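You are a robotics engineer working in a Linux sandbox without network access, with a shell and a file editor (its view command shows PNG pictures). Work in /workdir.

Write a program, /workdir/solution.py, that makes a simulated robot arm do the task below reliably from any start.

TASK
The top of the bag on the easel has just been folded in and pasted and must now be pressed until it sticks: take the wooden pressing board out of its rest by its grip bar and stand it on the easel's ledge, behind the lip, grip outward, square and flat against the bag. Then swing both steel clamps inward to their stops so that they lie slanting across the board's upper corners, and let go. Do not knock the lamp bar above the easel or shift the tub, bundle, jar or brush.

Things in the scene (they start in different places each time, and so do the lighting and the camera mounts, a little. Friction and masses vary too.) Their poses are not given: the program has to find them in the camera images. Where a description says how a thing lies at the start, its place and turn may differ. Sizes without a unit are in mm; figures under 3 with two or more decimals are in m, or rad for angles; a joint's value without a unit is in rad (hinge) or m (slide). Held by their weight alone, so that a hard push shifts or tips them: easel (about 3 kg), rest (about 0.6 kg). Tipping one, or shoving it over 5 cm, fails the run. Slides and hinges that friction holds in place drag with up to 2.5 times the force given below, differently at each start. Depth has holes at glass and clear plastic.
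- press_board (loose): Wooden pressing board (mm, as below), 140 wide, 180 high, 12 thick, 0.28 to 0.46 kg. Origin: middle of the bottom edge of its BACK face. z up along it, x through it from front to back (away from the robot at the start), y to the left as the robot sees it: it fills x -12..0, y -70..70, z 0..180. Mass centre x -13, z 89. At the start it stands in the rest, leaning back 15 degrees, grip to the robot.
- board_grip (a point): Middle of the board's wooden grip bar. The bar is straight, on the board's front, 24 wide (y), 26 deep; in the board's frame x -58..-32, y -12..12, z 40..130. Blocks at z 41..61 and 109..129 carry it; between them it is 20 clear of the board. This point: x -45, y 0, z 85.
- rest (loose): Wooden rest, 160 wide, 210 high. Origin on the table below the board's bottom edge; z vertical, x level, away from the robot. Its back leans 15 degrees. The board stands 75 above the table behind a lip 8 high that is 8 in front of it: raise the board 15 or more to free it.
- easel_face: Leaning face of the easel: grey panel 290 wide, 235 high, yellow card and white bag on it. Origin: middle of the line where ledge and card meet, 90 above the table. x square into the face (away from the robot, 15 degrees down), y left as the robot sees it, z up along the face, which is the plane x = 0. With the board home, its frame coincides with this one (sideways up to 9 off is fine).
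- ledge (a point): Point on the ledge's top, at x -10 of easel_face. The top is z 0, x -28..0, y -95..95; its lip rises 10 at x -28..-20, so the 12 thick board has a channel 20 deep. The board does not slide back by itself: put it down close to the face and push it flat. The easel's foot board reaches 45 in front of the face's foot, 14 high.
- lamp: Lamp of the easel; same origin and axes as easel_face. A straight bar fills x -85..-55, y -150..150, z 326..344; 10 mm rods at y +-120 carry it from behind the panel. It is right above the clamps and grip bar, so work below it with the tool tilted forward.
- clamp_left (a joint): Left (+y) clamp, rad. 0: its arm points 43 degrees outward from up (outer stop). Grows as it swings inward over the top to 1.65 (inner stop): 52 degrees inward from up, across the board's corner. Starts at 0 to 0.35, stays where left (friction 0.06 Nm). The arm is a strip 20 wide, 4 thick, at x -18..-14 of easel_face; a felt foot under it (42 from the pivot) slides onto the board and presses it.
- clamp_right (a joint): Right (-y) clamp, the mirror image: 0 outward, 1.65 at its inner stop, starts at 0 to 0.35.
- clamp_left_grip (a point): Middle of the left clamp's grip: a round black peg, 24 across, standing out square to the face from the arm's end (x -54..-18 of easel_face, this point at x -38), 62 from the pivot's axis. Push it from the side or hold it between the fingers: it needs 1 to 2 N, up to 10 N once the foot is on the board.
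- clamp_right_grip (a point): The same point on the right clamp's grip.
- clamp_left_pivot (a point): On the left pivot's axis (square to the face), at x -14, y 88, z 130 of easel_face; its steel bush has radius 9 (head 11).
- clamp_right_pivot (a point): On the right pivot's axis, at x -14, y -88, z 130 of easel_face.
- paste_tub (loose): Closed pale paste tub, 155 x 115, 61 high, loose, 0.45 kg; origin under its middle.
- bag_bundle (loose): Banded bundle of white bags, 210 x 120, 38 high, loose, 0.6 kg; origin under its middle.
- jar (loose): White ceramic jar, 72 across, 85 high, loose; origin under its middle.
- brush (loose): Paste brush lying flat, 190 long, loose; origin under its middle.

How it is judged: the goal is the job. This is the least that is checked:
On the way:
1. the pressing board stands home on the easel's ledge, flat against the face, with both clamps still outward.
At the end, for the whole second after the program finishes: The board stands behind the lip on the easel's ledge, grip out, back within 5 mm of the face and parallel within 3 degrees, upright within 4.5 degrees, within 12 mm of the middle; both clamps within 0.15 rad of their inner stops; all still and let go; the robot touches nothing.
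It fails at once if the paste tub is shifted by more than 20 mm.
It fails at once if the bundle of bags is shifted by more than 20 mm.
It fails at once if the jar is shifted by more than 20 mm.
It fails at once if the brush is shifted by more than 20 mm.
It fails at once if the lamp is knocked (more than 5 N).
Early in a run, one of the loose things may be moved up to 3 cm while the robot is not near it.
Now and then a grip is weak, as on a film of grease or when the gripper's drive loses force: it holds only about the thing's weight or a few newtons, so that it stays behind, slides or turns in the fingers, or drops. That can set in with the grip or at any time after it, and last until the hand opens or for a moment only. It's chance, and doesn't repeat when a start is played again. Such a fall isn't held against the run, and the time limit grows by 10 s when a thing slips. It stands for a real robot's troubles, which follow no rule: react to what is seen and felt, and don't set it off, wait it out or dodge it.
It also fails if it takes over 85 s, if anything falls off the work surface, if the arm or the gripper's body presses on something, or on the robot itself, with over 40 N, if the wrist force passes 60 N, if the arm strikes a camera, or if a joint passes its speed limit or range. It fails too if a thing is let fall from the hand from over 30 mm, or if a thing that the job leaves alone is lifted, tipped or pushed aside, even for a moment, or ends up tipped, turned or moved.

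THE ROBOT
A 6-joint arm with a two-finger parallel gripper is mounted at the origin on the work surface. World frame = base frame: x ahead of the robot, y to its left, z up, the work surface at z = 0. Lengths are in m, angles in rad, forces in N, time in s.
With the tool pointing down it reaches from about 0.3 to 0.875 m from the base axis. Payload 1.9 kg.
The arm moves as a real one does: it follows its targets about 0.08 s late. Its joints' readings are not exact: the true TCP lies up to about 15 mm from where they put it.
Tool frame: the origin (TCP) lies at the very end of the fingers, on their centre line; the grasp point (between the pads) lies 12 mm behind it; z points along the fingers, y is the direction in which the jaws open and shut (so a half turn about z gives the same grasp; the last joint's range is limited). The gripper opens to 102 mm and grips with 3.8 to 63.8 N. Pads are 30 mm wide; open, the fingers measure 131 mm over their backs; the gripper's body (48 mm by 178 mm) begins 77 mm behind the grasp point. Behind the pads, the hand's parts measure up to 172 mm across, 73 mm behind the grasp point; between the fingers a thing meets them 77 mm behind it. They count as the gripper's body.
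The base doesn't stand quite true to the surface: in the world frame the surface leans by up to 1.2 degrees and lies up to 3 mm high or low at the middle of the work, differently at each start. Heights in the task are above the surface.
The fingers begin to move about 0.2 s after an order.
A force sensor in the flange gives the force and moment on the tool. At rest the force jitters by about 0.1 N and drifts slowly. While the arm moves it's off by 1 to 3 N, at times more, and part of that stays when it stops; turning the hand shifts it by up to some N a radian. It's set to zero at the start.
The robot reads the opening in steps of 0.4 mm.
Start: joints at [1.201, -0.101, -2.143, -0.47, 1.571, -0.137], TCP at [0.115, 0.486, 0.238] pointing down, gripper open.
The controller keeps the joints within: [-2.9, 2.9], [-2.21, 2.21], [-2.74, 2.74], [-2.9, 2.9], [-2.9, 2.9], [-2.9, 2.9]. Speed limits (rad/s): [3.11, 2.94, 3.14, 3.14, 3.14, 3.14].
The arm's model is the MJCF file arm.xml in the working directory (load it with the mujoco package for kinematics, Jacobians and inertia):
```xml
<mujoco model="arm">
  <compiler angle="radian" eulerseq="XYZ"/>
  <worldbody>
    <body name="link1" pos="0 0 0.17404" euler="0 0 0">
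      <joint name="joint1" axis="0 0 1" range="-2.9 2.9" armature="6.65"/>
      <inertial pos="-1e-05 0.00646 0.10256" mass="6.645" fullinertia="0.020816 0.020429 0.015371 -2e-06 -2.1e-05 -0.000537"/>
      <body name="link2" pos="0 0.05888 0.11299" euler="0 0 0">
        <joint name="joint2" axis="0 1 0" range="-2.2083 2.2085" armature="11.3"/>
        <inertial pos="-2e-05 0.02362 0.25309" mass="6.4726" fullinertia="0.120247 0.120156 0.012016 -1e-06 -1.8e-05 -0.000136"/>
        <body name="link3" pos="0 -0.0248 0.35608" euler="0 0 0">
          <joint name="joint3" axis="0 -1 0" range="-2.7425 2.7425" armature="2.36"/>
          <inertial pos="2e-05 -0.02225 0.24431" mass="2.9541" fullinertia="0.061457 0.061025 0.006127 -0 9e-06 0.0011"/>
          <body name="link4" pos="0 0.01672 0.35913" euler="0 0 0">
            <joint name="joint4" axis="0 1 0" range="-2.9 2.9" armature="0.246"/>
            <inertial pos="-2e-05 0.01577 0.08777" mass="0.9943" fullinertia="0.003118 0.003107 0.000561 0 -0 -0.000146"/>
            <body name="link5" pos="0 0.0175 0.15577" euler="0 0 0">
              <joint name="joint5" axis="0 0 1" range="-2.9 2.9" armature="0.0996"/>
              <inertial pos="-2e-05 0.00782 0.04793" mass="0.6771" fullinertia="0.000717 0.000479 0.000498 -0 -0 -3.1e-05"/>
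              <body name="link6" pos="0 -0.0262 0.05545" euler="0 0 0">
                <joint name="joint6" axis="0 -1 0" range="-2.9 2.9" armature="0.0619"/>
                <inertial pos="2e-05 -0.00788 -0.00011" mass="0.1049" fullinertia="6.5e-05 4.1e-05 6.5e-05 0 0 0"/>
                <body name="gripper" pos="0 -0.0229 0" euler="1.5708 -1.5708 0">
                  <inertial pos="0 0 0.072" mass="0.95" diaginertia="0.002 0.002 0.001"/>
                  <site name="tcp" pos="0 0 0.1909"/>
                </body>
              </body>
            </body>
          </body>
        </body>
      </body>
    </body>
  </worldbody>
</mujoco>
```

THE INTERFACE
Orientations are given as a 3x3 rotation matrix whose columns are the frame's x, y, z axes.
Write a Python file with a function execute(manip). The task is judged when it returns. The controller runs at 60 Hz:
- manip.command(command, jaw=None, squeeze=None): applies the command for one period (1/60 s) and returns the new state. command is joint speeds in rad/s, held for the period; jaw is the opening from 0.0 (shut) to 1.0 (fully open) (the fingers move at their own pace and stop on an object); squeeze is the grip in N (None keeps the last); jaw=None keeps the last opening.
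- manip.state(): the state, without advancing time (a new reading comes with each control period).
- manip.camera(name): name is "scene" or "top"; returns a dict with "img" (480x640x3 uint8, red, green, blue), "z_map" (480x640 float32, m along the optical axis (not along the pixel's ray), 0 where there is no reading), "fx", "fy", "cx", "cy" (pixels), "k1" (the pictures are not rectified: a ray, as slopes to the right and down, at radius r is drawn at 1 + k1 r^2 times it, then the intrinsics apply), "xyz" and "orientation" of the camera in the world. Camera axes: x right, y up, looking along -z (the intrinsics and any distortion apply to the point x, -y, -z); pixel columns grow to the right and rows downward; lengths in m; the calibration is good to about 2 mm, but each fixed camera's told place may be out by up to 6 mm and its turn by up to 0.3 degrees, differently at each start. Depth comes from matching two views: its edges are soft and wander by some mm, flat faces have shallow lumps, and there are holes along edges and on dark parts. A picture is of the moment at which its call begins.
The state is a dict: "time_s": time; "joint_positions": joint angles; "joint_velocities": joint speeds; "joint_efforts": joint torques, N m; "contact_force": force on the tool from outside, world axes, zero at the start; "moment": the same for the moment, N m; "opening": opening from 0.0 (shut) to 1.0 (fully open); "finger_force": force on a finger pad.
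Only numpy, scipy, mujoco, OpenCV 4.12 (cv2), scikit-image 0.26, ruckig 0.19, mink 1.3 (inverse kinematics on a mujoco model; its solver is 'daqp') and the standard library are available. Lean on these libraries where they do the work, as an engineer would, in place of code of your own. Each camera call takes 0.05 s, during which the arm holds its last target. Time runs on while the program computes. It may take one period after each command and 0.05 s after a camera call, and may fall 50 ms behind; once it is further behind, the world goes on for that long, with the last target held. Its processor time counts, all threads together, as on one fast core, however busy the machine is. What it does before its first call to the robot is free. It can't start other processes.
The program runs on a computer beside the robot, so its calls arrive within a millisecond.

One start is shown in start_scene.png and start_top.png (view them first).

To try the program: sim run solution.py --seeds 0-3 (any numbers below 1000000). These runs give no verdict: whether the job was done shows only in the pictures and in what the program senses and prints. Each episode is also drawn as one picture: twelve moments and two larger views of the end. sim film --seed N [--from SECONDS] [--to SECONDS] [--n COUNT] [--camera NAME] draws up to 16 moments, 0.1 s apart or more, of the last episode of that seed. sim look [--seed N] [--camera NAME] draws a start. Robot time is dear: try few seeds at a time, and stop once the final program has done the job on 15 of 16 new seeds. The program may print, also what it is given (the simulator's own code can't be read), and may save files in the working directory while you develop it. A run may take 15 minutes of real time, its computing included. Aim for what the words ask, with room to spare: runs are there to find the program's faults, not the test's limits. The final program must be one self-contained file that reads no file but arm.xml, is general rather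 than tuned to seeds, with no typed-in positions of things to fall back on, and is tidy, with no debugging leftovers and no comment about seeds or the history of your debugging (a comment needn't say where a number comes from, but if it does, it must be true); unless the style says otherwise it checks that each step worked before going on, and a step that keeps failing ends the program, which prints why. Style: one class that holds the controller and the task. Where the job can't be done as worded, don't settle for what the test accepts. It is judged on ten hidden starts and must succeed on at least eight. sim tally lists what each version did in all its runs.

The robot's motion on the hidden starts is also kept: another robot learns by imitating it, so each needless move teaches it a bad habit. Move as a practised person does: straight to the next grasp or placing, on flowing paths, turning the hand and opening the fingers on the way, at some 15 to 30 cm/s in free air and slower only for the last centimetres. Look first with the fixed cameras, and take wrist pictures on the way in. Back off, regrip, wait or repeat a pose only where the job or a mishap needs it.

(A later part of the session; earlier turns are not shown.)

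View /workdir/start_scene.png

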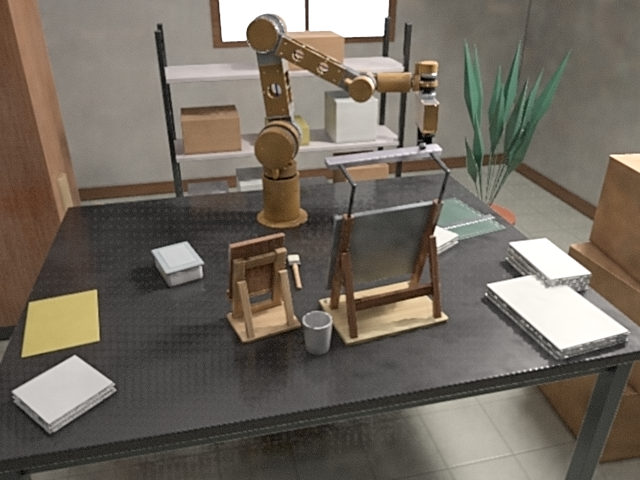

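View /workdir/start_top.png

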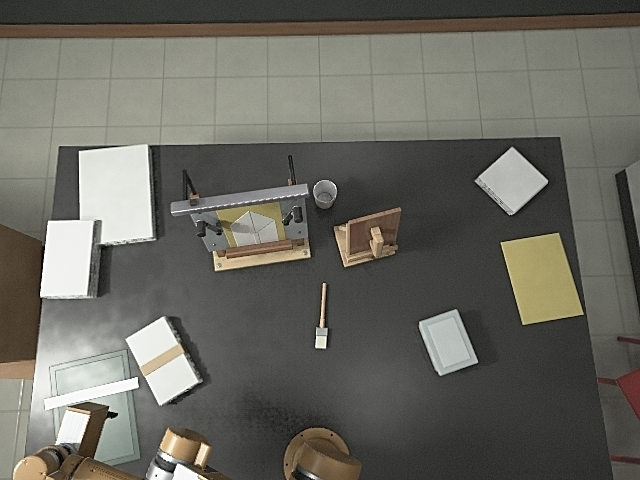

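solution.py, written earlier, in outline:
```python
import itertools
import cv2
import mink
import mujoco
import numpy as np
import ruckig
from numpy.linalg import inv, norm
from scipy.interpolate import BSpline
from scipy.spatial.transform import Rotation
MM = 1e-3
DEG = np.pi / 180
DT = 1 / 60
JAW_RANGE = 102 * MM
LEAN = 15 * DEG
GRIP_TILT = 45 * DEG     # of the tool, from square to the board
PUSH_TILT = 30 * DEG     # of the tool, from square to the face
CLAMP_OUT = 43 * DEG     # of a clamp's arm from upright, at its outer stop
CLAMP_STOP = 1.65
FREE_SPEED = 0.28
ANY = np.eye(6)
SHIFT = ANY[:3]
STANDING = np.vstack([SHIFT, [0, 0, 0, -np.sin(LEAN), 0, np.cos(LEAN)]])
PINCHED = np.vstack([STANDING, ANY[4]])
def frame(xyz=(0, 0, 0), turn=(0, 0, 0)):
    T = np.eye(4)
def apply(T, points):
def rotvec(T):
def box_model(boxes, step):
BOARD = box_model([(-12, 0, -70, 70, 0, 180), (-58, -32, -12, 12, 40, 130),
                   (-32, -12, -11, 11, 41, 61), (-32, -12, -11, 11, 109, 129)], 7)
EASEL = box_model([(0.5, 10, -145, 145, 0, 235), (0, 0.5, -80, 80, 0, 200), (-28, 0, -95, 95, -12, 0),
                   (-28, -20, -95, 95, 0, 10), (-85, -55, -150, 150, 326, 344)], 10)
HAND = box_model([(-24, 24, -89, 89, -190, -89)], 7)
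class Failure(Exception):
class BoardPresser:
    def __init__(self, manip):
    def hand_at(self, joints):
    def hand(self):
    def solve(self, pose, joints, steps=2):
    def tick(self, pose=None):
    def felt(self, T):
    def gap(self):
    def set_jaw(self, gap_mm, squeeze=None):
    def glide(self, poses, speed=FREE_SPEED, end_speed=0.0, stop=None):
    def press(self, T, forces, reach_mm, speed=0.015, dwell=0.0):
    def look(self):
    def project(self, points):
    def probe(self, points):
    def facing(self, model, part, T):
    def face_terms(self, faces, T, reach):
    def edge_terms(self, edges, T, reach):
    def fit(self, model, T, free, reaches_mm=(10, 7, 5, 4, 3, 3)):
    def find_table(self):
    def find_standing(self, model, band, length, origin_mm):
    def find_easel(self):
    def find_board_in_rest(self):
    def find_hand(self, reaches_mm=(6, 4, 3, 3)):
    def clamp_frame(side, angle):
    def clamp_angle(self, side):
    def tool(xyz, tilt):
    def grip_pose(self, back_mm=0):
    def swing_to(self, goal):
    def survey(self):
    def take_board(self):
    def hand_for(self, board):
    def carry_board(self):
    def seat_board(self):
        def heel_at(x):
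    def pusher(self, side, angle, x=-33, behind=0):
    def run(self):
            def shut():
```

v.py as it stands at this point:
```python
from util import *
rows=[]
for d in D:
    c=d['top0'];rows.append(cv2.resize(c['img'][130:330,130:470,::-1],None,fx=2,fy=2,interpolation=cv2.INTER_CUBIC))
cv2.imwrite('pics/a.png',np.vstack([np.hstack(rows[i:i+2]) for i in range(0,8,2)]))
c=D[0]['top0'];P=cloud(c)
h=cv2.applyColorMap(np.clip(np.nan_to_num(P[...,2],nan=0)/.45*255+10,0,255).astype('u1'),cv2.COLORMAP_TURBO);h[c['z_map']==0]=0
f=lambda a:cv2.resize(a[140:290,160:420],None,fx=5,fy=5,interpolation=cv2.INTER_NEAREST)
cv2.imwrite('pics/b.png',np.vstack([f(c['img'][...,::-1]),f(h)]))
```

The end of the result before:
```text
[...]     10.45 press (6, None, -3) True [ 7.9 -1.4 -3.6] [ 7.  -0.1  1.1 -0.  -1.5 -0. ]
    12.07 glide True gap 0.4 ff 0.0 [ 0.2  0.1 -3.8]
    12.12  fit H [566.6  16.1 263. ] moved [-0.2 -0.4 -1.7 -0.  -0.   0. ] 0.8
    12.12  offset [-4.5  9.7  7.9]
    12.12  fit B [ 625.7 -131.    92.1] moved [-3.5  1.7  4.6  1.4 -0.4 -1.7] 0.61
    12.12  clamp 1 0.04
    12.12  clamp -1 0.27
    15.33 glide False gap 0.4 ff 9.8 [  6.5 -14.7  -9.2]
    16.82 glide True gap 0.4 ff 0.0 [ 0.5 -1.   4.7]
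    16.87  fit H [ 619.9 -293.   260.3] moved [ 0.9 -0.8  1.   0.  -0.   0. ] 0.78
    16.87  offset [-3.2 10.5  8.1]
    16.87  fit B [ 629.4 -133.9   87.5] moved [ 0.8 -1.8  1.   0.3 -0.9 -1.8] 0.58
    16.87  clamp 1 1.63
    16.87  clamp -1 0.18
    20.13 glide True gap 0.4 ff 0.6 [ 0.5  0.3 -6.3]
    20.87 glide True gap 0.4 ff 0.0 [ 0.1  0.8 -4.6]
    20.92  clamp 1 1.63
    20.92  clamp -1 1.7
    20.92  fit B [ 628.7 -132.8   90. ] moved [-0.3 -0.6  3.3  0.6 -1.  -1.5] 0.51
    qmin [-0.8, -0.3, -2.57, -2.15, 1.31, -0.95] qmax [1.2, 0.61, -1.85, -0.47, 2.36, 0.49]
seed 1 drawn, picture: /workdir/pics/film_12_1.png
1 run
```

View /workdir/pics/film_12_1.png

```bash
cd /workdir; cat > an.py <<'E'
import sys,glob,pickle
from solution import *
import solution as S
class M:
    def state(s):return dict(joint_positions=np.zeros(6),contact_force=np.zeros(3))
np.set_printoptions(suppress=True,linewidth=190,precision=1)
def load(i):return pickle.load(open(sorted(glob.glob('data/r_*'))[i],'rb'))
def setshot(b,shot,st):
    class MM_:
        def state(s):return st
        def camera(s,n):return shot
    b.manip=MM_();b.look()
def draw(b,items,k=4):
    c=b.project(items[0][1][:3,3]+[0,0,.05])[0].astype(int)-[80,60] if items else np.array([240,180])
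    c=np.clip(c,0,[480,360]);im=cv2.resize(b.shot['img'][c[1]:c[1]+120,c[0]:c[0]+160,::-1],None,fx=k,fy=k,interpolation=cv2.INTER_CUBIC)
    for n,T in items:
        for p in b.project(apply(T,b.facing(dict(B=BOARD,E=EASEL,H=HAND)[n],'edges',T)[:,0]))[0]:
            cv2.circle(im,tuple(np.rint((p-c+.5)*k-.5).astype(int).tolist()),1,dict(B=(0,255,0),E=(255,255,0),H=(0,0,255))[n],-1)
    cv2.putText(im,'%.1f'%b.state['time_s'],(5,20),0,.7,(0,255,255))
    return im
if __name__=='__main__':
    log,shots=load(int(sys.argv[1]));b=BoardPresser(M())
    if len(sys.argv)>2:
        t0,t1,n=map(float,sys.argv[2:5])
        for tag,st,tg,off,z,E in log[::int(n)]:
            if t0<=st['time_s']<=t1:
                b.offset=off;H=inv(E)@b.hand_at(st['joint_positions']);G=inv(E)@b.hand_at(tg)
                print('%.2f'%st['time_s'],tag,H[:3,3]*1000,(G-H)[:3,3]*1000,'F',(z-st['contact_force'])@E[:3,:3],'M',(st['moment']@E[:3,:3]*100).round(),'%.1f %.1f'%(st['opening']*102,st['finger_force']))
    else:
        ims=[]
        for shot,st,it in shots[:12]:setshot(b,shot,st);ims.append(draw(b,it))
        while len(ims)%3:ims.append(ims[0]*0)
        cv2.imwrite('pics/a.png',np.vstack([np.hstack(ims[i:i+3]) for i in range(0,len(ims),3)]))
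E
python an.py -1; python an.py -1 3.8 20.5 5
```

View /workdir/pics/a.png

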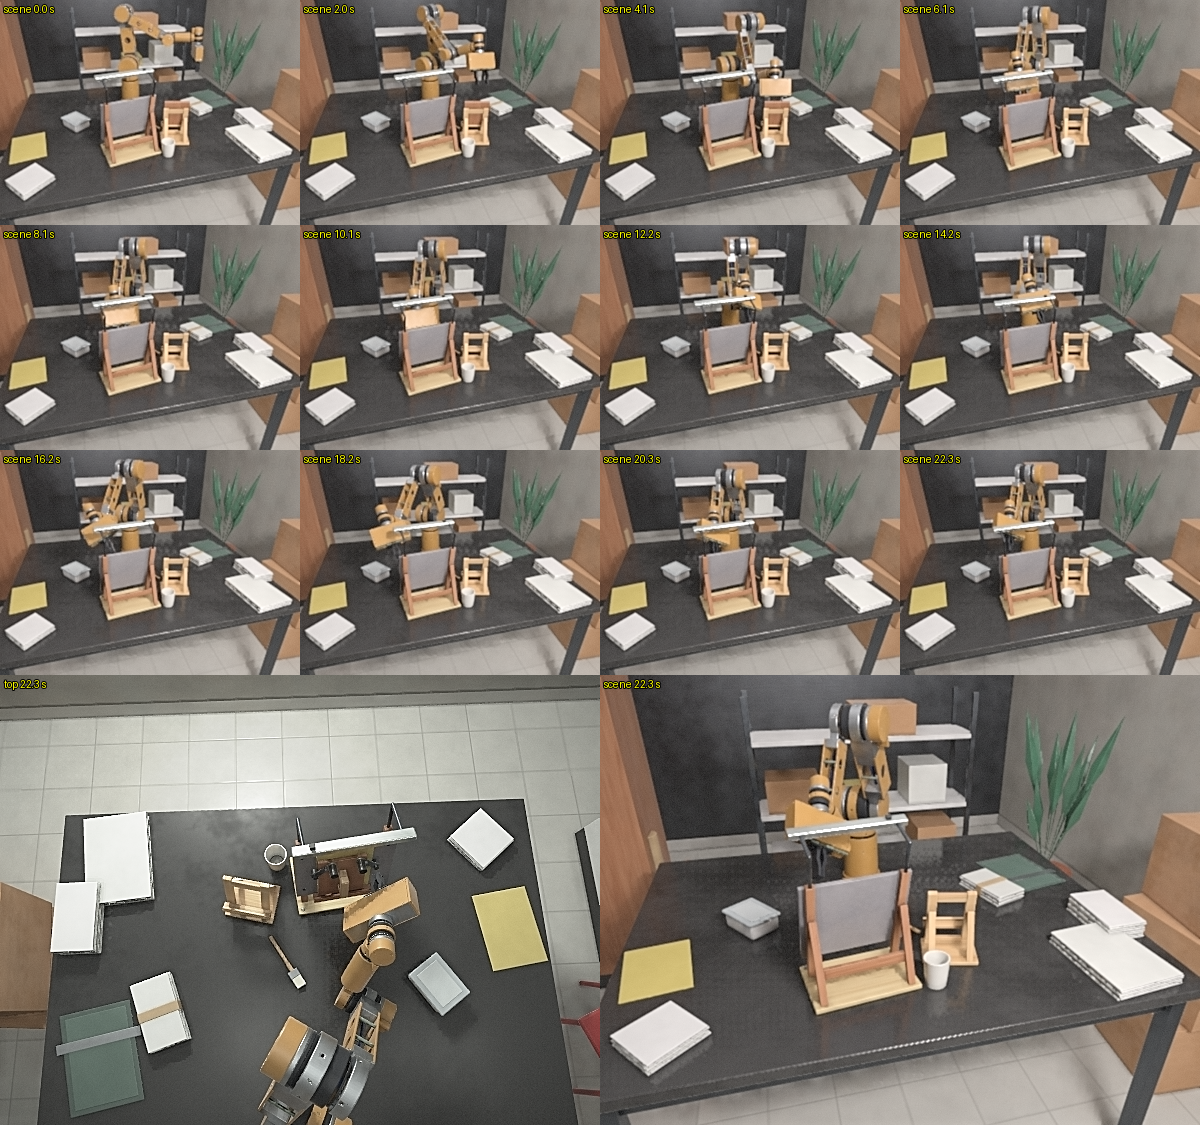

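```text
3.87 glide163 [ -5.2 297.9  69.1] [ 0.4 -0.3  1.9] F [ 9.1 -3.8  6.2] M [18. 41.  0.] 59.8 0.0
3.95  [ -4.7 297.9  70.1] [-0.2 -0.2  0.9] F [ 9.5 -3.8  6.1] M [20. 40. -1.] 59.8 0.0
4.03  [ -4.7 297.9  72.3] [-0.1 -0.3 -1.3] F [ 9.5 -4.6  6. ] M [19. 39. -0.] 59.8 0.0
4.12  [ -4.8 298.   73.3] [-0.1 -0.4 -2.3] F [ 8.6 -4.2  5.9] M [18. 41. -0.] 58.8 0.0
4.20  [ -4.8 298.   73.3] [-0.1 -0.4 -2.3] F [ 8.8 -4.   6.3] M [19. 41.  1.] 41.4 0.0
4.28 glide250 [ -4.7 297.9  73.5] [-0.1 -0.3 -2.5] F [10.  -5.5  4.6] M [13. 36. 12.] 23.7 59.8
4.37 glide250 [ -4.6 297.9  73.4] [-0.3 -0.3 -1.6] F [11.7 -5.5  3.5] M [  7.  56. -14.] 23.7 59.9
4.45 glide250 [ -4.7 297.9  73.5] [-0.8 -0.6  2.6] F [10.4 -5.4  4.6] M [12. 31.  3.] 23.7 59.9
4.53 glide250 [ -5.6 297.6  74.4] [-2.3 -0.3 10.4] F [ 7.7 -4.  10.1] M [37. 85.  4.] 23.7 59.8
4.62 glide250 [ -8.  297.4  82.5] [-7.5  1.8 13.6] F [ 7.1 -3.8  8.9] M [38. 70.  8.] 23.7 59.8
4.70 glide250 [-15.6 298.2  95. ] [-15.6   6.5   8.1] F [ 5.5 -1.4  8.7] M [24. 56. -0.] 23.7 59.8
4.78 glide250 [-31.2 303.1 104.9] [-19.4   2.9  -0.4] F [ 6.9 -2.9  7.6] M [30. 56.  4.] 23.7 59.8
4.87 glide250 [-50.8 306.4 108.1] [-14.8 -11.2  -3.5] F [ 8.5 -7.   7.5] M [51. 79. 23.] 23.7 59.8
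4.95 glide250 [-66.6 298.2 108.2] [ -9.9 -17.2  -4. ] F [10.  -3.6  8.9] M [36. 82. 13.] 23.7 59.8
5.03 glide250 [-77.3 282.7 106.7] [ -8.  -17.1  -3.1] F [ 9.6 -2.7  6.9] M [24. 79.  2.] 23.7 59.8
5.12 glide250 [-85.8 265.7 104.8] [ -6.9 -16.5  -1.9] F [ 7.9 -2.6  7.9] M [19. 81.  1.] 23.7 59.8
5.20 glide250 [-92.8 248.3 103.4] [ -5.3 -17.5  -1.1] F [ 8.1 -3.2  7.8] M [15. 82.  3.] 23.7 59.8
5.28 glide250 [-98.2 229.5 102.9] [ -3.9 -18.2  -1.1] F [ 8.4 -1.6  9.1] M [14. 83.  0.] 23.7 59.8
5.37 glide250 [-102.1  209.6  103.4] [ -2.9 -18.3  -1.9] F [ 8.2 -2.   7.6] M [ 8. 77.  1.] 23.7 59.8
5.45 glide250 [-104.9  189.3  103.2] [ -2.2 -18.4  -2. ] F [ 6.8 -1.6  8.2] M [ 7. 83. -1.] 23.7 59.8
5.53 glide250 [-107.1  168.8  102.8] [ -1.5 -18.4  -1.7] F [ 6.4 -1.8  7. ] M [ 5. 81.  2.] 23.7 59.8
5.62 glide250 [-108.9  148.3  101.8] [ -0.6 -18.6  -0.9] F [ 7.8 -2.5  8.1] M [ 6. 83. -1.] 23.7 59.8
5.70 glide250 [-109.9  127.6  101.6] [ -0.2 -18.6  -0.8] F [ 7.9 -0.8  8.8] M [ 4. 80. -2.] 23.7 59.8
5.78 glide250 [-110.5  106.7  101.9] [  0.2 -18.6  -1.2] F [ 6.6 -1.5  8.4] M [ 3. 79. -2.] 23.7 59.8
5.87 glide250 [-110.7   85.9  102.3] [  0.5 -18.6  -1.7] F [ 6.8 -1.6  7.7] M [ 4. 80. -2.] 23.7 59.8
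5.95 glide250 [-110.7   65.1  102.3] [  0.8 -18.3  -1.7] F [ 8.2 -2.1  9. ] M [ 3. 81. -1.] 23.7 59.8
6.03 glide250 [-110.4   44.5  102.2] [  1.  -16.2  -1.6] F [7.7 0.  5.9] M [-1. 78. -6.] 23.7 59.8
6.12 glide250 [-110.1   25.9  102. ] [  1.1 -11.6  -1.5] F [ 6.9 -1.   7.4] M [-3. 79. -9.] 23.7 59.8
6.20 glide250 [-109.8   11.9  101.8] [ 1.1 -6.7 -1.3] F [ 8.  -1.8  7.3] M [ -7.  79. -10.] 23.7 59.8
6.28 glide250 [-109.3    3.4  101.5] [ 0.7 -2.5 -1. ] F [ 7.2 -0.7  8.3] M [-5. 80. -9.] 23.7 59.8
6.37 glide250 [-108.8   -0.   101.3] [ 0.3  0.  -0.8] F [ 7.2 -0.5  8.4] M [-2. 80. -8.] 23.7 59.8
6.50 glide378 [-126.9   12.3   93.8] [ 0.1  0.1 -0.7] F [ 7.  -1.2  7.6] M [ 3. 80. -1.] 23.7 59.8
6.58 glide378 [-126.6   12.4   94. ] [ 1.7 -0.5 -0.6] F [ 7.3 -1.6  7.5] M [ 3. 82. -1.] 23.7 59.8
6.67 glide378 [-124.7   11.8   94.8] [ 5.5 -1.3 -0.6] F [ 8.6 -1.4  7.2] M [ 5. 87.  0.] 23.7 59.8
6.75 glide378 [-118.5    9.9   96.8] [ 9.4 -1.7 -1.4] F [ 7.9 -1.1  7.2] M [ 4. 85. -3.] 23.7 59.8
6.83 glide378 [-108.2    7.5   97.7] [11.1 -1.7 -1. ] F [ 7.6 -1.9  9.4] M [ 2. 84. -3.] 23.7 59.8
6.92 glide378 [-96.    5.3  97.6] [11.1 -1.6  0.3] F [ 8.  -1.9  8.4] M [ 2. 84. -2.] 23.7 59.8
7.00 glide378 [-83.5   3.6  97.7] [10.8 -1.6  1. ] F [ 7.3 -0.6  8. ] M [ 3. 85. -3.] 23.7 59.8
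7.08 glide378 [-71.1   2.1  98.4] [10.5 -1.2  1. ] F [ 7.6 -1.3  7.6] M [ 3. 85. -4.] 23.7 59.8
7.17 glide378 [-59.2   1.1  98.8] [ 8.2 -0.7  0.9] F [ 6.9 -2.3  8.6] M [ 0. 81. -4.] 23.7 59.8
7.25 glide378 [-49.7   0.9  98.4] [ 3.8 -0.7  1.3] F [ 6.9 -1.   8.6] M [ 3. 79. -2.] 23.7 59.8
7.33 glide378 [-44.8   1.1  98.2] [ 0.8 -0.8  1.5] F [ 7.1 -1.2  7.8] M [ 3. 81. -1.] 23.7 59.8
7.42 press432 [-43.4   0.8  99.4] [ 0.6 -0.5  0.3] F [ 0.7 -0.3  0.2] M [ 3. 84. -2.] 23.7 59.8
7.50 press432 [-42.9   0.1 101. ] [ 1.1  0.1 -1.2] F [ 0.7 -0.8 -0.6] M [ 2. 84. -3.] 23.7 59.8
7.58 press432 [-41.9  -0.3 101.8] [ 1.3  0.6 -2.1] F [ 0.4 -0.4 -0.4] M [ 2. 83. -2.] 23.7 59.8
7.67 press432 [-40.8  -0.3 101.6] [ 1.3  0.6 -1.8] F [-0.2  0.4 -0.2] M [ 3. 84. -3.] 23.7 59.8
7.75 press432 [-39.5  -0.2 101.1] [ 1.3  0.5 -1.3] F [ 0.2  0.4 -1.2] M [ 3. 83. -2.] 23.7 59.8
7.83 press432 [-38.4  -0.4 100.5] [ 0.7  0.6 -0.7] F [ 8.4 -0.4 -2. ] M [  7. 227.  34.] 23.7 59.8
7.92 press461 [-38.1  -0.4 100.1] [-1.6  0.7 -1.7] F [ 7.5  0.6 -1.5] M [  1. 227.  36.] 23.7 59.9
8.00 press461 [-38.9   0.2  99.4] [-2.1  0.1 -2.5] F [-0.3 -0.3 -1.1] M [ 4. 82. -2.] 23.7 59.9
8.08 press461 [-40.2   0.5  98.2] [-0.5 -0.3 -3. ] F [ 0.4 -0.8 -0.7] M [ 2. 88. -0.] 23.7 59.9
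8.17 press461 [-40.2   0.3  97.4] [ 0.1 -0.  -3.9] F [-0.4 -0.4 -1.1] M [ 3. 82. -2.] 23.7 59.9
8.25 press461 [-39.7   0.2  95.1] [ 0.3  0.1 -3.5] F [ 0.8 -1.1 -0.2] M [ 2. 84. -1.] 23.7 59.9
8.33 press461 [-39.    0.2  92.4] [ 0.2  0.  -2.7] F [-0.3  0.  -0.6] M [ 3. 85. -3.] 23.7 59.9
8.42 press461 [-38.4   0.2  90.1] [-0.1  0.1 -2.2] F [ 4.5 -0.8 -1.7] M [  9. 166.  27.] 23.7 59.9
8.50 press461 [-38.4   0.   88.1] [-0.9  0.2 -1.8] F [ 4.2 -0.4 -1.7] M [ 10. 166.  26.] 23.7 59.9
8.58 press461 [-39.1   0.1  86.7] [-0.7  0.2 -2.1] F [-0.1 -0.7 -0.2] M [ 4. 85. -1.] 23.7 59.9
8.67 press461 [-39.6  -0.1  85.7] [ 0.3  0.4 -3. ] F [ 0.6 -0.6 -0.5] M [ 2. 84. -3.] 23.7 59.9
8.75 press461 [-39.2  -0.2  84. ] [ 0.5  0.4 -3.3] F [-0.4 -0.7 -0.8] M [ 3. 82. -1.] 23.7 59.9
8.83 press461 [-38.6  -0.1  81.4] [ 0.4  0.4 -2.5] F [ 4.6  0.1 -1.6] M [  5. 160.  21.] 23.7 59.9
8.92 press461 [-38.3  -0.1  79.1] [-1.   0.4 -1.7] F [ 9.8  1.3 -5.2] M [ -0. 173.  12.] 23.7 59.9
9.00 press529 [-38.9  -0.1  78.7] [-1.7  0.3 -1.5] F [-0.8  0.7 -4.5] M [  8. -10. -23.] 24.1 10.0
9.08 press529 [-39.8  -0.1  78.5] [ 0.3  0.4 -1. ] F [-0.9 -0.1 -2.8] M [26. 30.  1.] 24.1 10.0
9.17 press529 [-39.6  -0.3  78.6] [ 1.4  0.5 -1.1] F [ 0.5 -0.1 -2.5] M [26. 56.  7.] 24.1 10.0
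9.25 press529 [-38.7  -0.6  78.7] [ 1.6  0.9 -1.3] F [ 2.4 -0.6 -3.6] M [20. 91. 12.] 24.1 10.0
9.33 press529 [-37.2  -0.9  79.1] [ 1.   1.1 -1.5] F [ 3.3  0.4 -5.8] M [ 4. 58. -7.] 24.1 10.0
9.42 press529 [-36.2  -0.9  79.4] [ 0.5  1.1 -1.3] F [ 3.5  1.2 -5.6] M [ -7.  54. -17.] 24.1 10.0
9.50 press529 [-35.6  -0.8  79.6] [ 0.5  1.1 -1. ] F [ 4.2  2.2 -5.4] M [-16.  77. -22.] 24.1 10.0
9.58 press529 [-35.4  -0.8  79.6] [-0.3  1.1 -0.3] F [13.4  0.3 -7.8] M [  3. 157.  -4.] 24.1 10.0
9.67 press529 [-35.5  -0.5  79.7] [-0.8  0.7  0.3] F [ 0.6  0.6 -2.6] M [  5.  57. -10.] 24.1 10.0
9.75 press529 [-35.8  -0.2  80.5] [ 0.4  0.5 -0.4] F [ 0.9 -0.  -3.2] M [  2.  50. -10.] 24.1 10.0
9.83 press529 [-35.4   0.1  80.8] [ 1.   0.2 -0.8] F [ 2.   0.7 -2.5] M [-0. 62. -9.] 24.1 10.0
9.92 press529 [-34.4   0.1  81.1] [ 0.8  0.1 -1.1] F [ 2.3  0.4 -2.5] M [ 3. 54. -8.] 24.1 10.0
10.00 press529 [-33.4   0.1  81. ] [ 0.6  0.1 -1.1] F [ 1.4  0.6 -2.6] M [  2.  51. -10.] 24.1 10.0
10.08 press529 [-32.5   0.1  80.7] [ 0.7  0.2 -0.8] F [14.7 -2.4 -7. ] M [ 47. 195.  37.] 24.1 10.0
10.17 press529 [-32.   -0.1  80.8] [-0.7  0.3 -0.2] F [11.1 -1.1 -6.2] M [ 40. 152.  21.] 24.1 10.0
10.25 press529 [-32.2   0.   80.8] [-1.   0.2  0.2] F [-0.3  0.3 -1.7] M [12. 49. -6.] 24.1 10.0
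10.33 press529 [-32.5   0.2  81.2] [ 0.4  0.1 -0.4] F [-0.2  0.  -0.6] M [ 4. 81. -3.] 24.1 10.0
10.42 press529 [-32.1   0.3  80.9] [ 1.3 -0.1 -0.6] F [ 1.3 -0.2 -0.3] M [ 2. 89.  1.] 24.1 10.0
10.50  [-31.2   0.1  81. ] [ 0.5  0.2 -0.9] F [12.2 -2.5 -6.7] M [ 41. 165.  36.] 24.1 10.0
10.58  [-30.8  -0.1  81.1] [ 0.1  0.4 -1. ] F [12.4 -3.  -6.8] M [ 55. 157.  44.] 24.1 10.0
10.67  [-30.7  -0.1  81. ] [ 0.1  0.3 -0.9] F [-0.  -1.2 -3.4] M [ 4. 40.  1.] 25.1 0.0
10.75 glide634 [-30.6  -0.   81.2] [-0.1  0.3 -1.1] F [ 0.3 -0.6 -2.9] M [ 3. 46. -2.] 39.7 0.0
10.83 glide634 [-30.5   0.1  81.2] [-1.1  0.2 -0.2] F [ 0.2 -0.2 -2.8] M [ 1. 46. -2.] 43.9 0.0
10.92 glide634 [-31.1   0.3  81.6] [-4.3  0.3  2.9] F [-0.4 -0.6 -2.5] M [ 2. 46. -2.] 45.0 0.0
11.00 glide634 [-34.8   1.5  83.9] [-7.5  1.   7.4] F [-0.4  0.7 -1.9] M [ 2. 49. -3.] 45.0 0.0
11.08 glide634 [-42.1   3.6  91.4] [-9.2  4.8  9.4] F [ 1.9  0.3 -3. ] M [-0. 48. -4.] 45.0 0.0
11.17 glide634 [-51.9   8.1 102.1] [-8.7 11.7  9.3] F [ 0.4  1.1 -2.7] M [-2. 47. -9.] 45.0 0.0
11.25 glide634 [-61.8  18.2 114.6] [-6.2 17.6  6.8] F [-0.7  2.6 -2.2] M [-19.  68. -37.] 45.0 0.7
11.33 glide634 [-69.8  33.1 124.9] [-3.4 20.5  4.6] F [ 0.2 -2.2 -3.2] M [10. 49.  2.] 45.0 0.0
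11.42 glide634 [-74.5  52.5 134.3] [-2.3 19.6  2.1] F [-1.1  0.  -2. ] M [ 8. 52. -2.] 41.4 0.0
11.50 glide634 [-77.7  72.  140.9] [-1.5 19.   1.4] F [ 1.   0.1 -2.8] M [12. 51.  3.] 22.0 0.0
11.58 glide634 [-79.9  91.3 146.6] [-0.8 18.6  0.7] F [ 1.4 -0.9 -3.7] M [12. 53.  3.] 4.2 0.0
11.67 glide634 [-81.2 110.3 150.9] [-0.3 16.4  0.4] F [ 2.1  1.1 -2.5] M [16. 54.  7.] 0.7 0.0
11.75 glide634 [-81.6 127.8 153.8] [-0.3 12.1  0.3] F [ 0.8 -0.4 -3.6] M [16. 55. 10.] 0.4 0.0
11.83 glide634 [-81.5 141.6 155.6] [-0.4  7.5  0.4] F [ 0.8 -0.  -5.3] M [19. 57. 10.] 0.4 0.0
11.92 glide634 [-81.4 151.  156.9] [-0.6  3.3  0.2] F [ 0.4 -1.2 -4. ] M [19. 58. 11.] 0.4 0.0
12.00 glide634 [-81.4 155.9 157.6] [-0.6 -0.  -0.3] F [-0.3  0.2 -3.1] M [20. 58. 12.] 0.4 0.0
12.13 glide715 [-83.4 157.1 158.9] [-0.2 -0.4 -1.1] F [ 0.3 -0.1  0.2] M [18. 58.  8.] 0.4 0.0
12.22 glide715 [-83.5 156.5 159.1] [ 0.8  0.2 -1.3] F [-0.1 -0.5 -0.1] M [16. 57.  5.] 0.4 0.0
12.30 glide715 [-83.  156.1 159.3] [ 4.3  0.7 -1.6] F [ 0.8 -0.6 -0.7] M [18. 60.  5.] 0.4 0.0
12.38 glide715 [-79.  155.3 160.3] [ 7.4  1.5 -2.7] F [ 0.6 -0.2  0.5] M [16. 59.  6.] 0.4 0.0
12.47 glide715 [-71.5 155.4 159.7] [ 7.3  1.4 -2.1] F [ 0.9 -1.1 -0.9] M [15. 58.  7.] 0.4 0.0
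12.55 glide715 [-63.3 155.9 158.4] [ 6.7  0.6 -0.8] F [-0.  -0.2 -1. ] M [18. 60.  6.] 0.4 0.0
12.63 glide715 [-55.6 156.2 157.8] [ 6.4 -0.1  0.1] F [ 1.2 -0.9 -0.9] M [17. 57.  7.] 0.4 0.0
12.72 glide715 [-48.1 155.9 158.1] [ 6.3 -0.8  0.3] F [ 1.9  0.2 -0.5] M [19. 59.  7.] 0.4 0.0
12.80 glide715 [-40.9 154.9 158.9] [ 5.8 -1.8  0.9] F [ 0.4 -0.3  0.3] M [16. 58.  5.] 0.4 0.0
12.88 glide715 [-34.1 153.9 159.9] [ 1.1 -5.4  3.1] F [-0.7 -0.9  0.3] M [18. 56. 13.] 0.4 0.0
12.97 glide715 [-31.7 150.1 161.5] [-1.3 -5.9  4.7] F [-0.2 -1.2  0.2] M [16. 60. 10.] 0.4 0.0
13.05 glide715 [-32.4 144.9 165.8] [-0.6 -4.3  3.3] F [-1.8 -3.7  1.9] M [38. 65. 55.] 0.4 1.3
13.13 glide715 [-33.1 140.6 170.1] [ 0.1 -2.6  1.5] F [-1.2 -2.7  1.4] M [36. 83. 37.] 0.4 1.2
13.22 glide715 [-33.4 137.5 172.9] [ 0.4 -2.2  1. ] F [-1.  -1.6  2.5] M [35. 99. 32.] 0.4 1.1
13.30 glide715 [-33.3 134.9 175. ] [ 0.3 -2.3  1. ] F [ 1.2 -3.1  3.4] M [ 34. 114.  28.] 0.4 1.2
13.38 glide715 [-33.2 132.3 177.1] [ 0.2 -2.5  0.9] F [ 2.1 -2.8  3.9] M [ 36. 114.  27.] 0.4 1.2
13.47 glide715 [-33.1 129.5 179.1] [ 0.1 -2.7  0.7] F [ 2.1 -2.2  3.3] M [ 35. 113.  31.] 0.4 1.2
13.55 glide715 [-33.  126.5 180.8] [ 0.  -2.7  0.6] F [ 1.6 -3.3  3.7] M [ 34. 114.  31.] 0.4 1.2
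13.63 glide715 [-33.  123.5 182.4] [-0.  -2.7  0.5] F [ 1.3 -2.1  4.5] M [ 33. 118.  31.] 0.4 1.2
13.72 glide715 [-33.  120.4 183.8] [-0.  -2.7  0.4] F [ 2.1 -2.9  5.4] M [ 32. 116.  34.] 0.4 1.2
13.80 glide715 [-33.  117.2 185. ] [-0.  -2.8  0.3] F [ 0.8 -1.7  4.8] M [ 31. 116.  35.] 0.4 1.2
13.88 glide715 [-33.  114.  186.1] [-0.  -2.8  0.1] F [ 1.2 -2.2  4.7] M [ 32. 115.  37.] 0.4 1.2
13.97 glide715 [-33.  110.8 187. ] [-0.  -2.9 -0.1] F [ 1.6 -4.3  4.7] M [ 30. 114.  40.] 0.4 1.2
14.05 glide715 [-33.  107.5 187.8] [-0.  -2.9 -0.4] F [ 1.4 -2.7  3.8] M [ 29. 111.  39.] 0.4 1.3
14.13 glide715 [-33.  104.2 188.4] [-0.  -2.9 -0.5] F [ 1.2 -3.5  5.1] M [ 30. 114.  42.] 0.4 1.3
14.22 glide715 [-33.  100.9 188.7] [-0.  -2.9 -0.7] F [ 1.3 -3.6  4.9] M [ 29. 115.  47.] 0.4 1.4
14.30 glide715 [-33.   97.6 188.9] [-0.  -2.9 -0.9] F [ 1.2 -3.6  5.5] M [ 30. 108.  48.] 0.4 1.4
14.38 glide715 [-33.   94.3 188.8] [-0.  -2.9 -1. ] F [ 2.3 -4.2  5.3] M [ 32. 114.  52.] 0.4 1.5
14.47 glide715 [-33.   91.1 188.7] [-0.  -2.9 -1.3] F [ 0.2 -5.6  5.8] M [ 30. 101.  51.] 0.4 1.5
14.55 glide715 [-33.1  87.7 189. ] [ 0.1 -2.8 -2.1] F [ 0.2 -5.   5.6] M [26. 93. 49.] 0.4 1.4
14.63 glide715 [-33.1  84.5 188.6] [ 0.1 -2.7 -2.5] F [ 1.1 -5.3  5.2] M [ 26. 107.  54.] 0.4 1.4
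14.72 glide715 [-33.1  81.3 187.5] [ 0.1 -2.6 -2.4] F [ 2.3 -4.4  4.6] M [ 26. 108.  55.] 0.4 1.5
14.80 glide715 [-33.1  78.1 186.4] [ 0.1 -2.5 -2.3] F [ 2.  -4.7  4.8] M [ 24. 105.  56.] 0.4 1.5
14.88 glide715 [-33.   75.1 185.1] [ 0.  -2.4 -2.3] F [ 2.7 -5.   4.1] M [ 25. 110.  59.] 0.4 1.5
14.97 glide715 [-33.   72.2 183.7] [ 0.  -2.3 -2.4] F [ 3.  -4.5  4.7] M [ 26. 111.  62.] 0.4 1.6
15.05 glide715 [-33.   69.4 182.1] [-0.  -2.3 -2.4] F [ 3.1 -6.2  5.1] M [ 26. 105.  64.] 0.4 1.6
15.13 glide715 [-32.9  68.1 181.9] [-0.1 -3.7 -3.9] F [  6.1 -12.8  -0.9] M [122.  37. 203.] 0.4 6.2
15.22 glide715 [-32.8  65.9 182.2] [-0.2 -4.  -5.8] F [  5.9 -13.3  -3.8] M [138. -38. 204.] 0.4 7.3
15.30 glide715 [-32.8  63.7 182.4] [-0.2 -3.3 -7. ] F [  6.8 -15.2  -8.8] M [ 172. -111.  234.] 0.4 9.2
15.38 glide908 [-32.8  61.9 182.5] [-0.3 -1.4 -7.1] F [  6.7 -13.9 -12.6] M [ 187. -154.  240.] 0.4 10.1
15.47 glide908 [-32.8  61.6 182.5] [-1.4  0.1 -6.4] F [  5.3 -13.6 -10.6] M [ 170. -138.  217.] 0.4 9.1
15.55 glide908 [-33.8  61.9 182.2] [-5.7  2.5 -4.6] F [-5.4 -5.7 -6.5] M [  75. -177.   27.] 0.4 4.5
15.63 glide908 [-38.9  63.8 179.1] [-11.3   2.5  -0.3] F [-1.4 -1.6  4.7] M [-5. 47. -7.] 0.4 0.4
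15.72 glide908 [-49.9  65.9 177.5] [-16.    0.2   1.6] F [-1.  -2.6  5.8] M [-13.  66. -10.] 0.4 0.0
15.80 glide908 [-64.7  64.3 178.1] [-10.2 -15.9  -0.7] F [ 0.3 -4.3  6.2] M [-6. 75. 10.] 0.4 0.0
15.88 glide908 [-74.9  48.  180.1] [ -3.9 -22.2  -5. ] F [ 1.1 -3.4  4.2] M [-9. 66.  2.] 0.4 0.0
15.97 glide908 [-79.4  24.  178.5] [ -1.5 -21.2  -5.6] F [ 1.4 -0.8  3.5] M [-13.  67. -10.] 0.4 0.0
16.05 glide908 [-81.6  -0.4 175.2] [ -0.6 -19.9  -4.6] F [ 0.4 -1.7  5.7] M [-15.  68. -10.] 0.4 0.0
16.13 glide908 [-82.8 -23.8 172.2] [ -0.1 -19.6  -3.8] F [ 2.  -1.4  6.5] M [-13.  68. -10.] 0.4 0.0
16.22 glide908 [-83.4 -47.  169.6] [  0.3 -19.7  -3.5] F [ 1.6 -2.2  5.5] M [-14.  65. -10.] 0.4 0.0
16.30 glide908 [-83.7 -70.1 167.3] [  0.5 -19.7  -3.5] F [ 0.  -3.4  4.3] M [-13.  67.  -9.] 0.4 0.0
16.38 glide908 [-83.7 -93.1 165. ] [  0.8 -18.6  -3.3] F [-0.  -2.1  4.2] M [-13.  67. -12.] 0.4 0.0
16.47 glide908 [ -83.5 -114.9  162.7] [  0.9 -14.9  -2.8] F [ 0.5 -1.2  6.4] M [-12.  65. -15.] 0.4 0.0
16.55 glide908 [ -83.3 -133.1  160.4] [  1.  -10.   -1.8] F [ 0.5 -0.4  5.2] M [-14.  66. -16.] 0.4 0.0
16.63 glide908 [ -83.1 -146.2  158.7] [ 1.  -5.4 -0.9] F [ 0.1 -1.5  4.8] M [-15.  66. -15.] 0.4 0.0
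16.72 glide908 [ -82.8 -154.   157.8] [ 0.7 -1.4 -0.4] F [ 0.6 -1.3  4.5] M [-15.  67. -14.] 0.4 0.0
16.80 glide908 [ -82.4 -156.7  157.6] [ 0.4  0.7 -0.2] F [ 0.4 -0.9  4.6] M [-14.  66. -14.] 0.4 0.0
16.93 glide997 [ -81.  -156.2  158.4] [ 0.6  0.8 -0.4] F [-0.1 -0.7 -0.1] M [-12.  66.  -8.] 0.4 0.0
17.02 glide997 [ -80.7 -156.   158.7] [ 2.8  0.4 -0.8] F [ 0.4 -0.3 -0.4] M [-12.  66.  -9.] 0.4 0.0
17.10 glide997 [ -78.2 -156.1  160. ] [ 6.5  0.3 -2.3] F [ 0.7 -1.3  0.1] M [-12.  67.  -7.] 0.4 0.0
17.18 glide997 [ -71.9 -156.6  160.5] [ 7.7  0.6 -2.9] F [ 0.2 -1.3 -0. ] M [-12.  65.  -9.] 0.4 0.0
17.27 glide997 [ -63.6 -156.3  158.9] [ 6.9  0.4 -1.2] F [0.3 0.8 0.3] M [-11.  64. -10.] 0.4 0.0
17.35 glide997 [ -55.5 -155.8  157.4] [6.2 0.1 0.4] F [-0.8  0.2  1.1] M [-13.  69.  -8.] 0.4 0.0
17.43 glide997 [ -47.9 -155.5  157.5] [6.  0.5 0.9] F [ 0.3 -0.1  0.2] M [-11.  66. -10.] 0.4 0.0
17.52 glide997 [ -40.8 -154.9  158.5] [5.7 1.8 1.2] F [-0.6 -0.  -0.2] M [-11.  65. -12.] 0.4 0.0
17.60 glide997 [ -34.5 -152.9  159.8] [1.5 4.4 3.1] F [-0.4  0.1 -0.8] M [-13.  62. -15.] 0.4 0.0
17.68 glide997 [ -31.9 -148.4  162. ] [-1.1  4.2  4.2] F [-0.2  0.   0.7] M [ -9.  67. -11.] 0.4 0.0
17.77 glide997 [ -32.4 -143.9  166.7] [-0.6  3.2  2.3] F [ 0.6 -0.5 -0.5] M [-9. 64. -7.] 0.4 0.0
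17.85 glide997 [ -33.2 -140.7  171.5] [0.2 2.8 0.1] F [-3.   2.   0.8] M [-31.  75. -49.] 0.4 1.0
17.93 glide997 [ -33.4 -138.3  174.3] [ 0.4  2.9 -0.5] F [-2.9  2.  -1.1] M [-37.  32. -76.] 0.4 1.4
18.02 glide997 [ -33.5 -136.1  176.5] [ 0.5  3.5 -0.5] F [-1.2  4.4 -2.6] M [-41.  19. -93.] 0.4 1.9
18.10 glide997 [ -33.5 -133.6  178.4] [ 0.5  3.8 -0.4] F [-1.1  5.4 -3.8] M [-40.  22. -89.] 0.4 1.9
18.18 glide997 [ -33.4 -130.6  179.9] [ 0.4  3.7 -0.1] F [ 0.   4.6 -3.9] M [-37.  26. -82.] 0.4 1.8
18.27 glide997 [ -33.3 -127.3  181.4] [0.3 3.4 0. ] F [ 0.2  4.3 -3.8] M [-34.  25. -74.] 0.4 1.7
18.35 glide997 [ -33.2 -124.   182.8] [0.2 3.2 0.1] F [ 0.1  3.5 -4.4] M [-31.  25. -67.] 0.4 1.6
18.43 glide997 [ -33.1 -120.7  184.1] [0.1 3.1 0. ] F [ 0.4  4.  -3.8] M [-29.  24. -64.] 0.4 1.5
18.52 glide997 [ -33.  -117.4  185.3] [-0.   2.9 -0.1] F [ 0.1  3.2 -4.9] M [-25.  21. -58.] 0.4 1.4
18.60 glide997 [ -33.  -114.2  186.4] [-0.   2.9 -0.2] F [ 0.2  3.5 -4.4] M [-22.  18. -55.] 0.4 1.4
18.68 glide997 [ -32.9 -110.9  187.2] [-0.1  2.9 -0.3] F [-0.3  3.9 -4.5] M [-21.  18. -50.] 0.4 1.3
18.77 glide997 [ -32.9 -107.6  187.9] [-0.1  2.9 -0.4] F [-0.2  2.3 -4.6] M [-19.  17. -45.] 0.4 1.2
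18.85 glide997 [ -33.  -104.2  188.7] [ 0.   2.9 -0.8] F [-2.4  2.8 -4.7] M [-16.  17. -42.] 0.4 1.1
18.93 glide997 [ -33.1 -100.8  189.4] [ 0.1  2.7 -1.3] F [-1.6  4.  -4.6] M [-13.  19. -39.] 0.4 1.0
19.02 glide997 [-33.1 -97.4 189.8] [ 0.1  2.7 -1.8] F [-0.6  2.9 -4.6] M [-12.  15. -36.] 0.4 1.0
19.10 glide997 [-33.1 -94.2 189.9] [ 0.1  2.7 -2.1] F [-0.8  2.1 -4.9] M [-11.  18. -31.] 0.4 1.0
19.18 glide997 [-33.2 -90.9 189.7] [ 0.2  2.7 -2.3] F [ 0.4  2.5 -5.1] M [ -8.  18. -28.] 0.4 1.0
19.27 glide997 [-33.2 -87.6 189.3] [ 0.2  2.7 -2.5] F [-1.1  2.9 -4.9] M [ -5.  22. -24.] 0.4 0.9
19.35 glide997 [-33.2 -84.4 188.7] [ 0.2  2.6 -2.6] F [-0.8  2.3 -5.3] M [ -5.  22. -22.] 0.4 0.9
19.43 glide997 [-33.1 -81.1 187.9] [ 0.1  2.5 -2.7] F [-0.2  2.2 -5.7] M [ -2.  21. -18.] 0.4 0.9
19.52 glide997 [-33.1 -78.  187. ] [ 0.1  2.4 -2.9] F [-0.3  1.7 -5.9] M [ -1.  22. -16.] 0.4 0.8
19.60 glide997 [-33.1 -75.  185.9] [ 0.1  2.3 -3.1] F [ 0.3  2.  -6.8] M [  2.  23. -13.] 0.4 0.8
19.68 glide997 [-33.1 -72.  184.6] [ 0.1  2.1 -3.2] F [ 1.7  2.4 -6. ] M [  3.  23. -12.] 0.4 0.8
19.77 glide997 [-33.1 -69.1 183.1] [ 0.1  2.  -3.4] F [-0.9  2.5 -6.1] M [ 5. 27. -9.] 0.4 0.7
19.85 glide997 [-33.1 -66.4 181.4] [ 0.1  1.9 -3.4] F [-0.6  2.1 -6. ] M [ 6. 25. -7.] 0.4 0.7
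19.93 glide997 [-33.1 -63.6 179.6] [ 0.1  1.7 -3.3] F [ 0.1  1.8 -6.5] M [ 6. 26. -5.] 0.4 0.7
20.02 glide997 [-32.9 -61.  177.6] [-0.1  0.7 -2.3] F [ 0.7  1.  -6.1] M [ 9. 32. -4.] 0.4 0.7
20.10 glide997 [-32.5 -59.3 175.5] [-0.5 -0.8 -0.4] F [ 0.3  0.2 -5.6] M [11. 39. -2.] 0.4 0.6
20.18 glide1193 [-32.5 -59.1 175. ] [-0.6 -1.   0.2] F [-0.2  0.6 -5.2] M [19. 57.  7.] 0.4 0.0
20.27 glide1193 [-32.6 -59.3 175.2] [-1.7 -2.   0.6] F [-0.9  0.2 -4.7] M [21. 58. 11.] 0.4 0.0
20.35 glide1193 [-34.2 -60.3 176.4] [-5.7 -3.2  0.7] F [-1.  -0.1 -4.8] M [20. 54. 12.] 0.4 0.0
20.43 glide1193 [-39.9 -62.5 177.2] [-10.3  -2.8   1. ] F [-2.6  0.  -4.1] M [20. 56.  9.] 0.4 0.0
```

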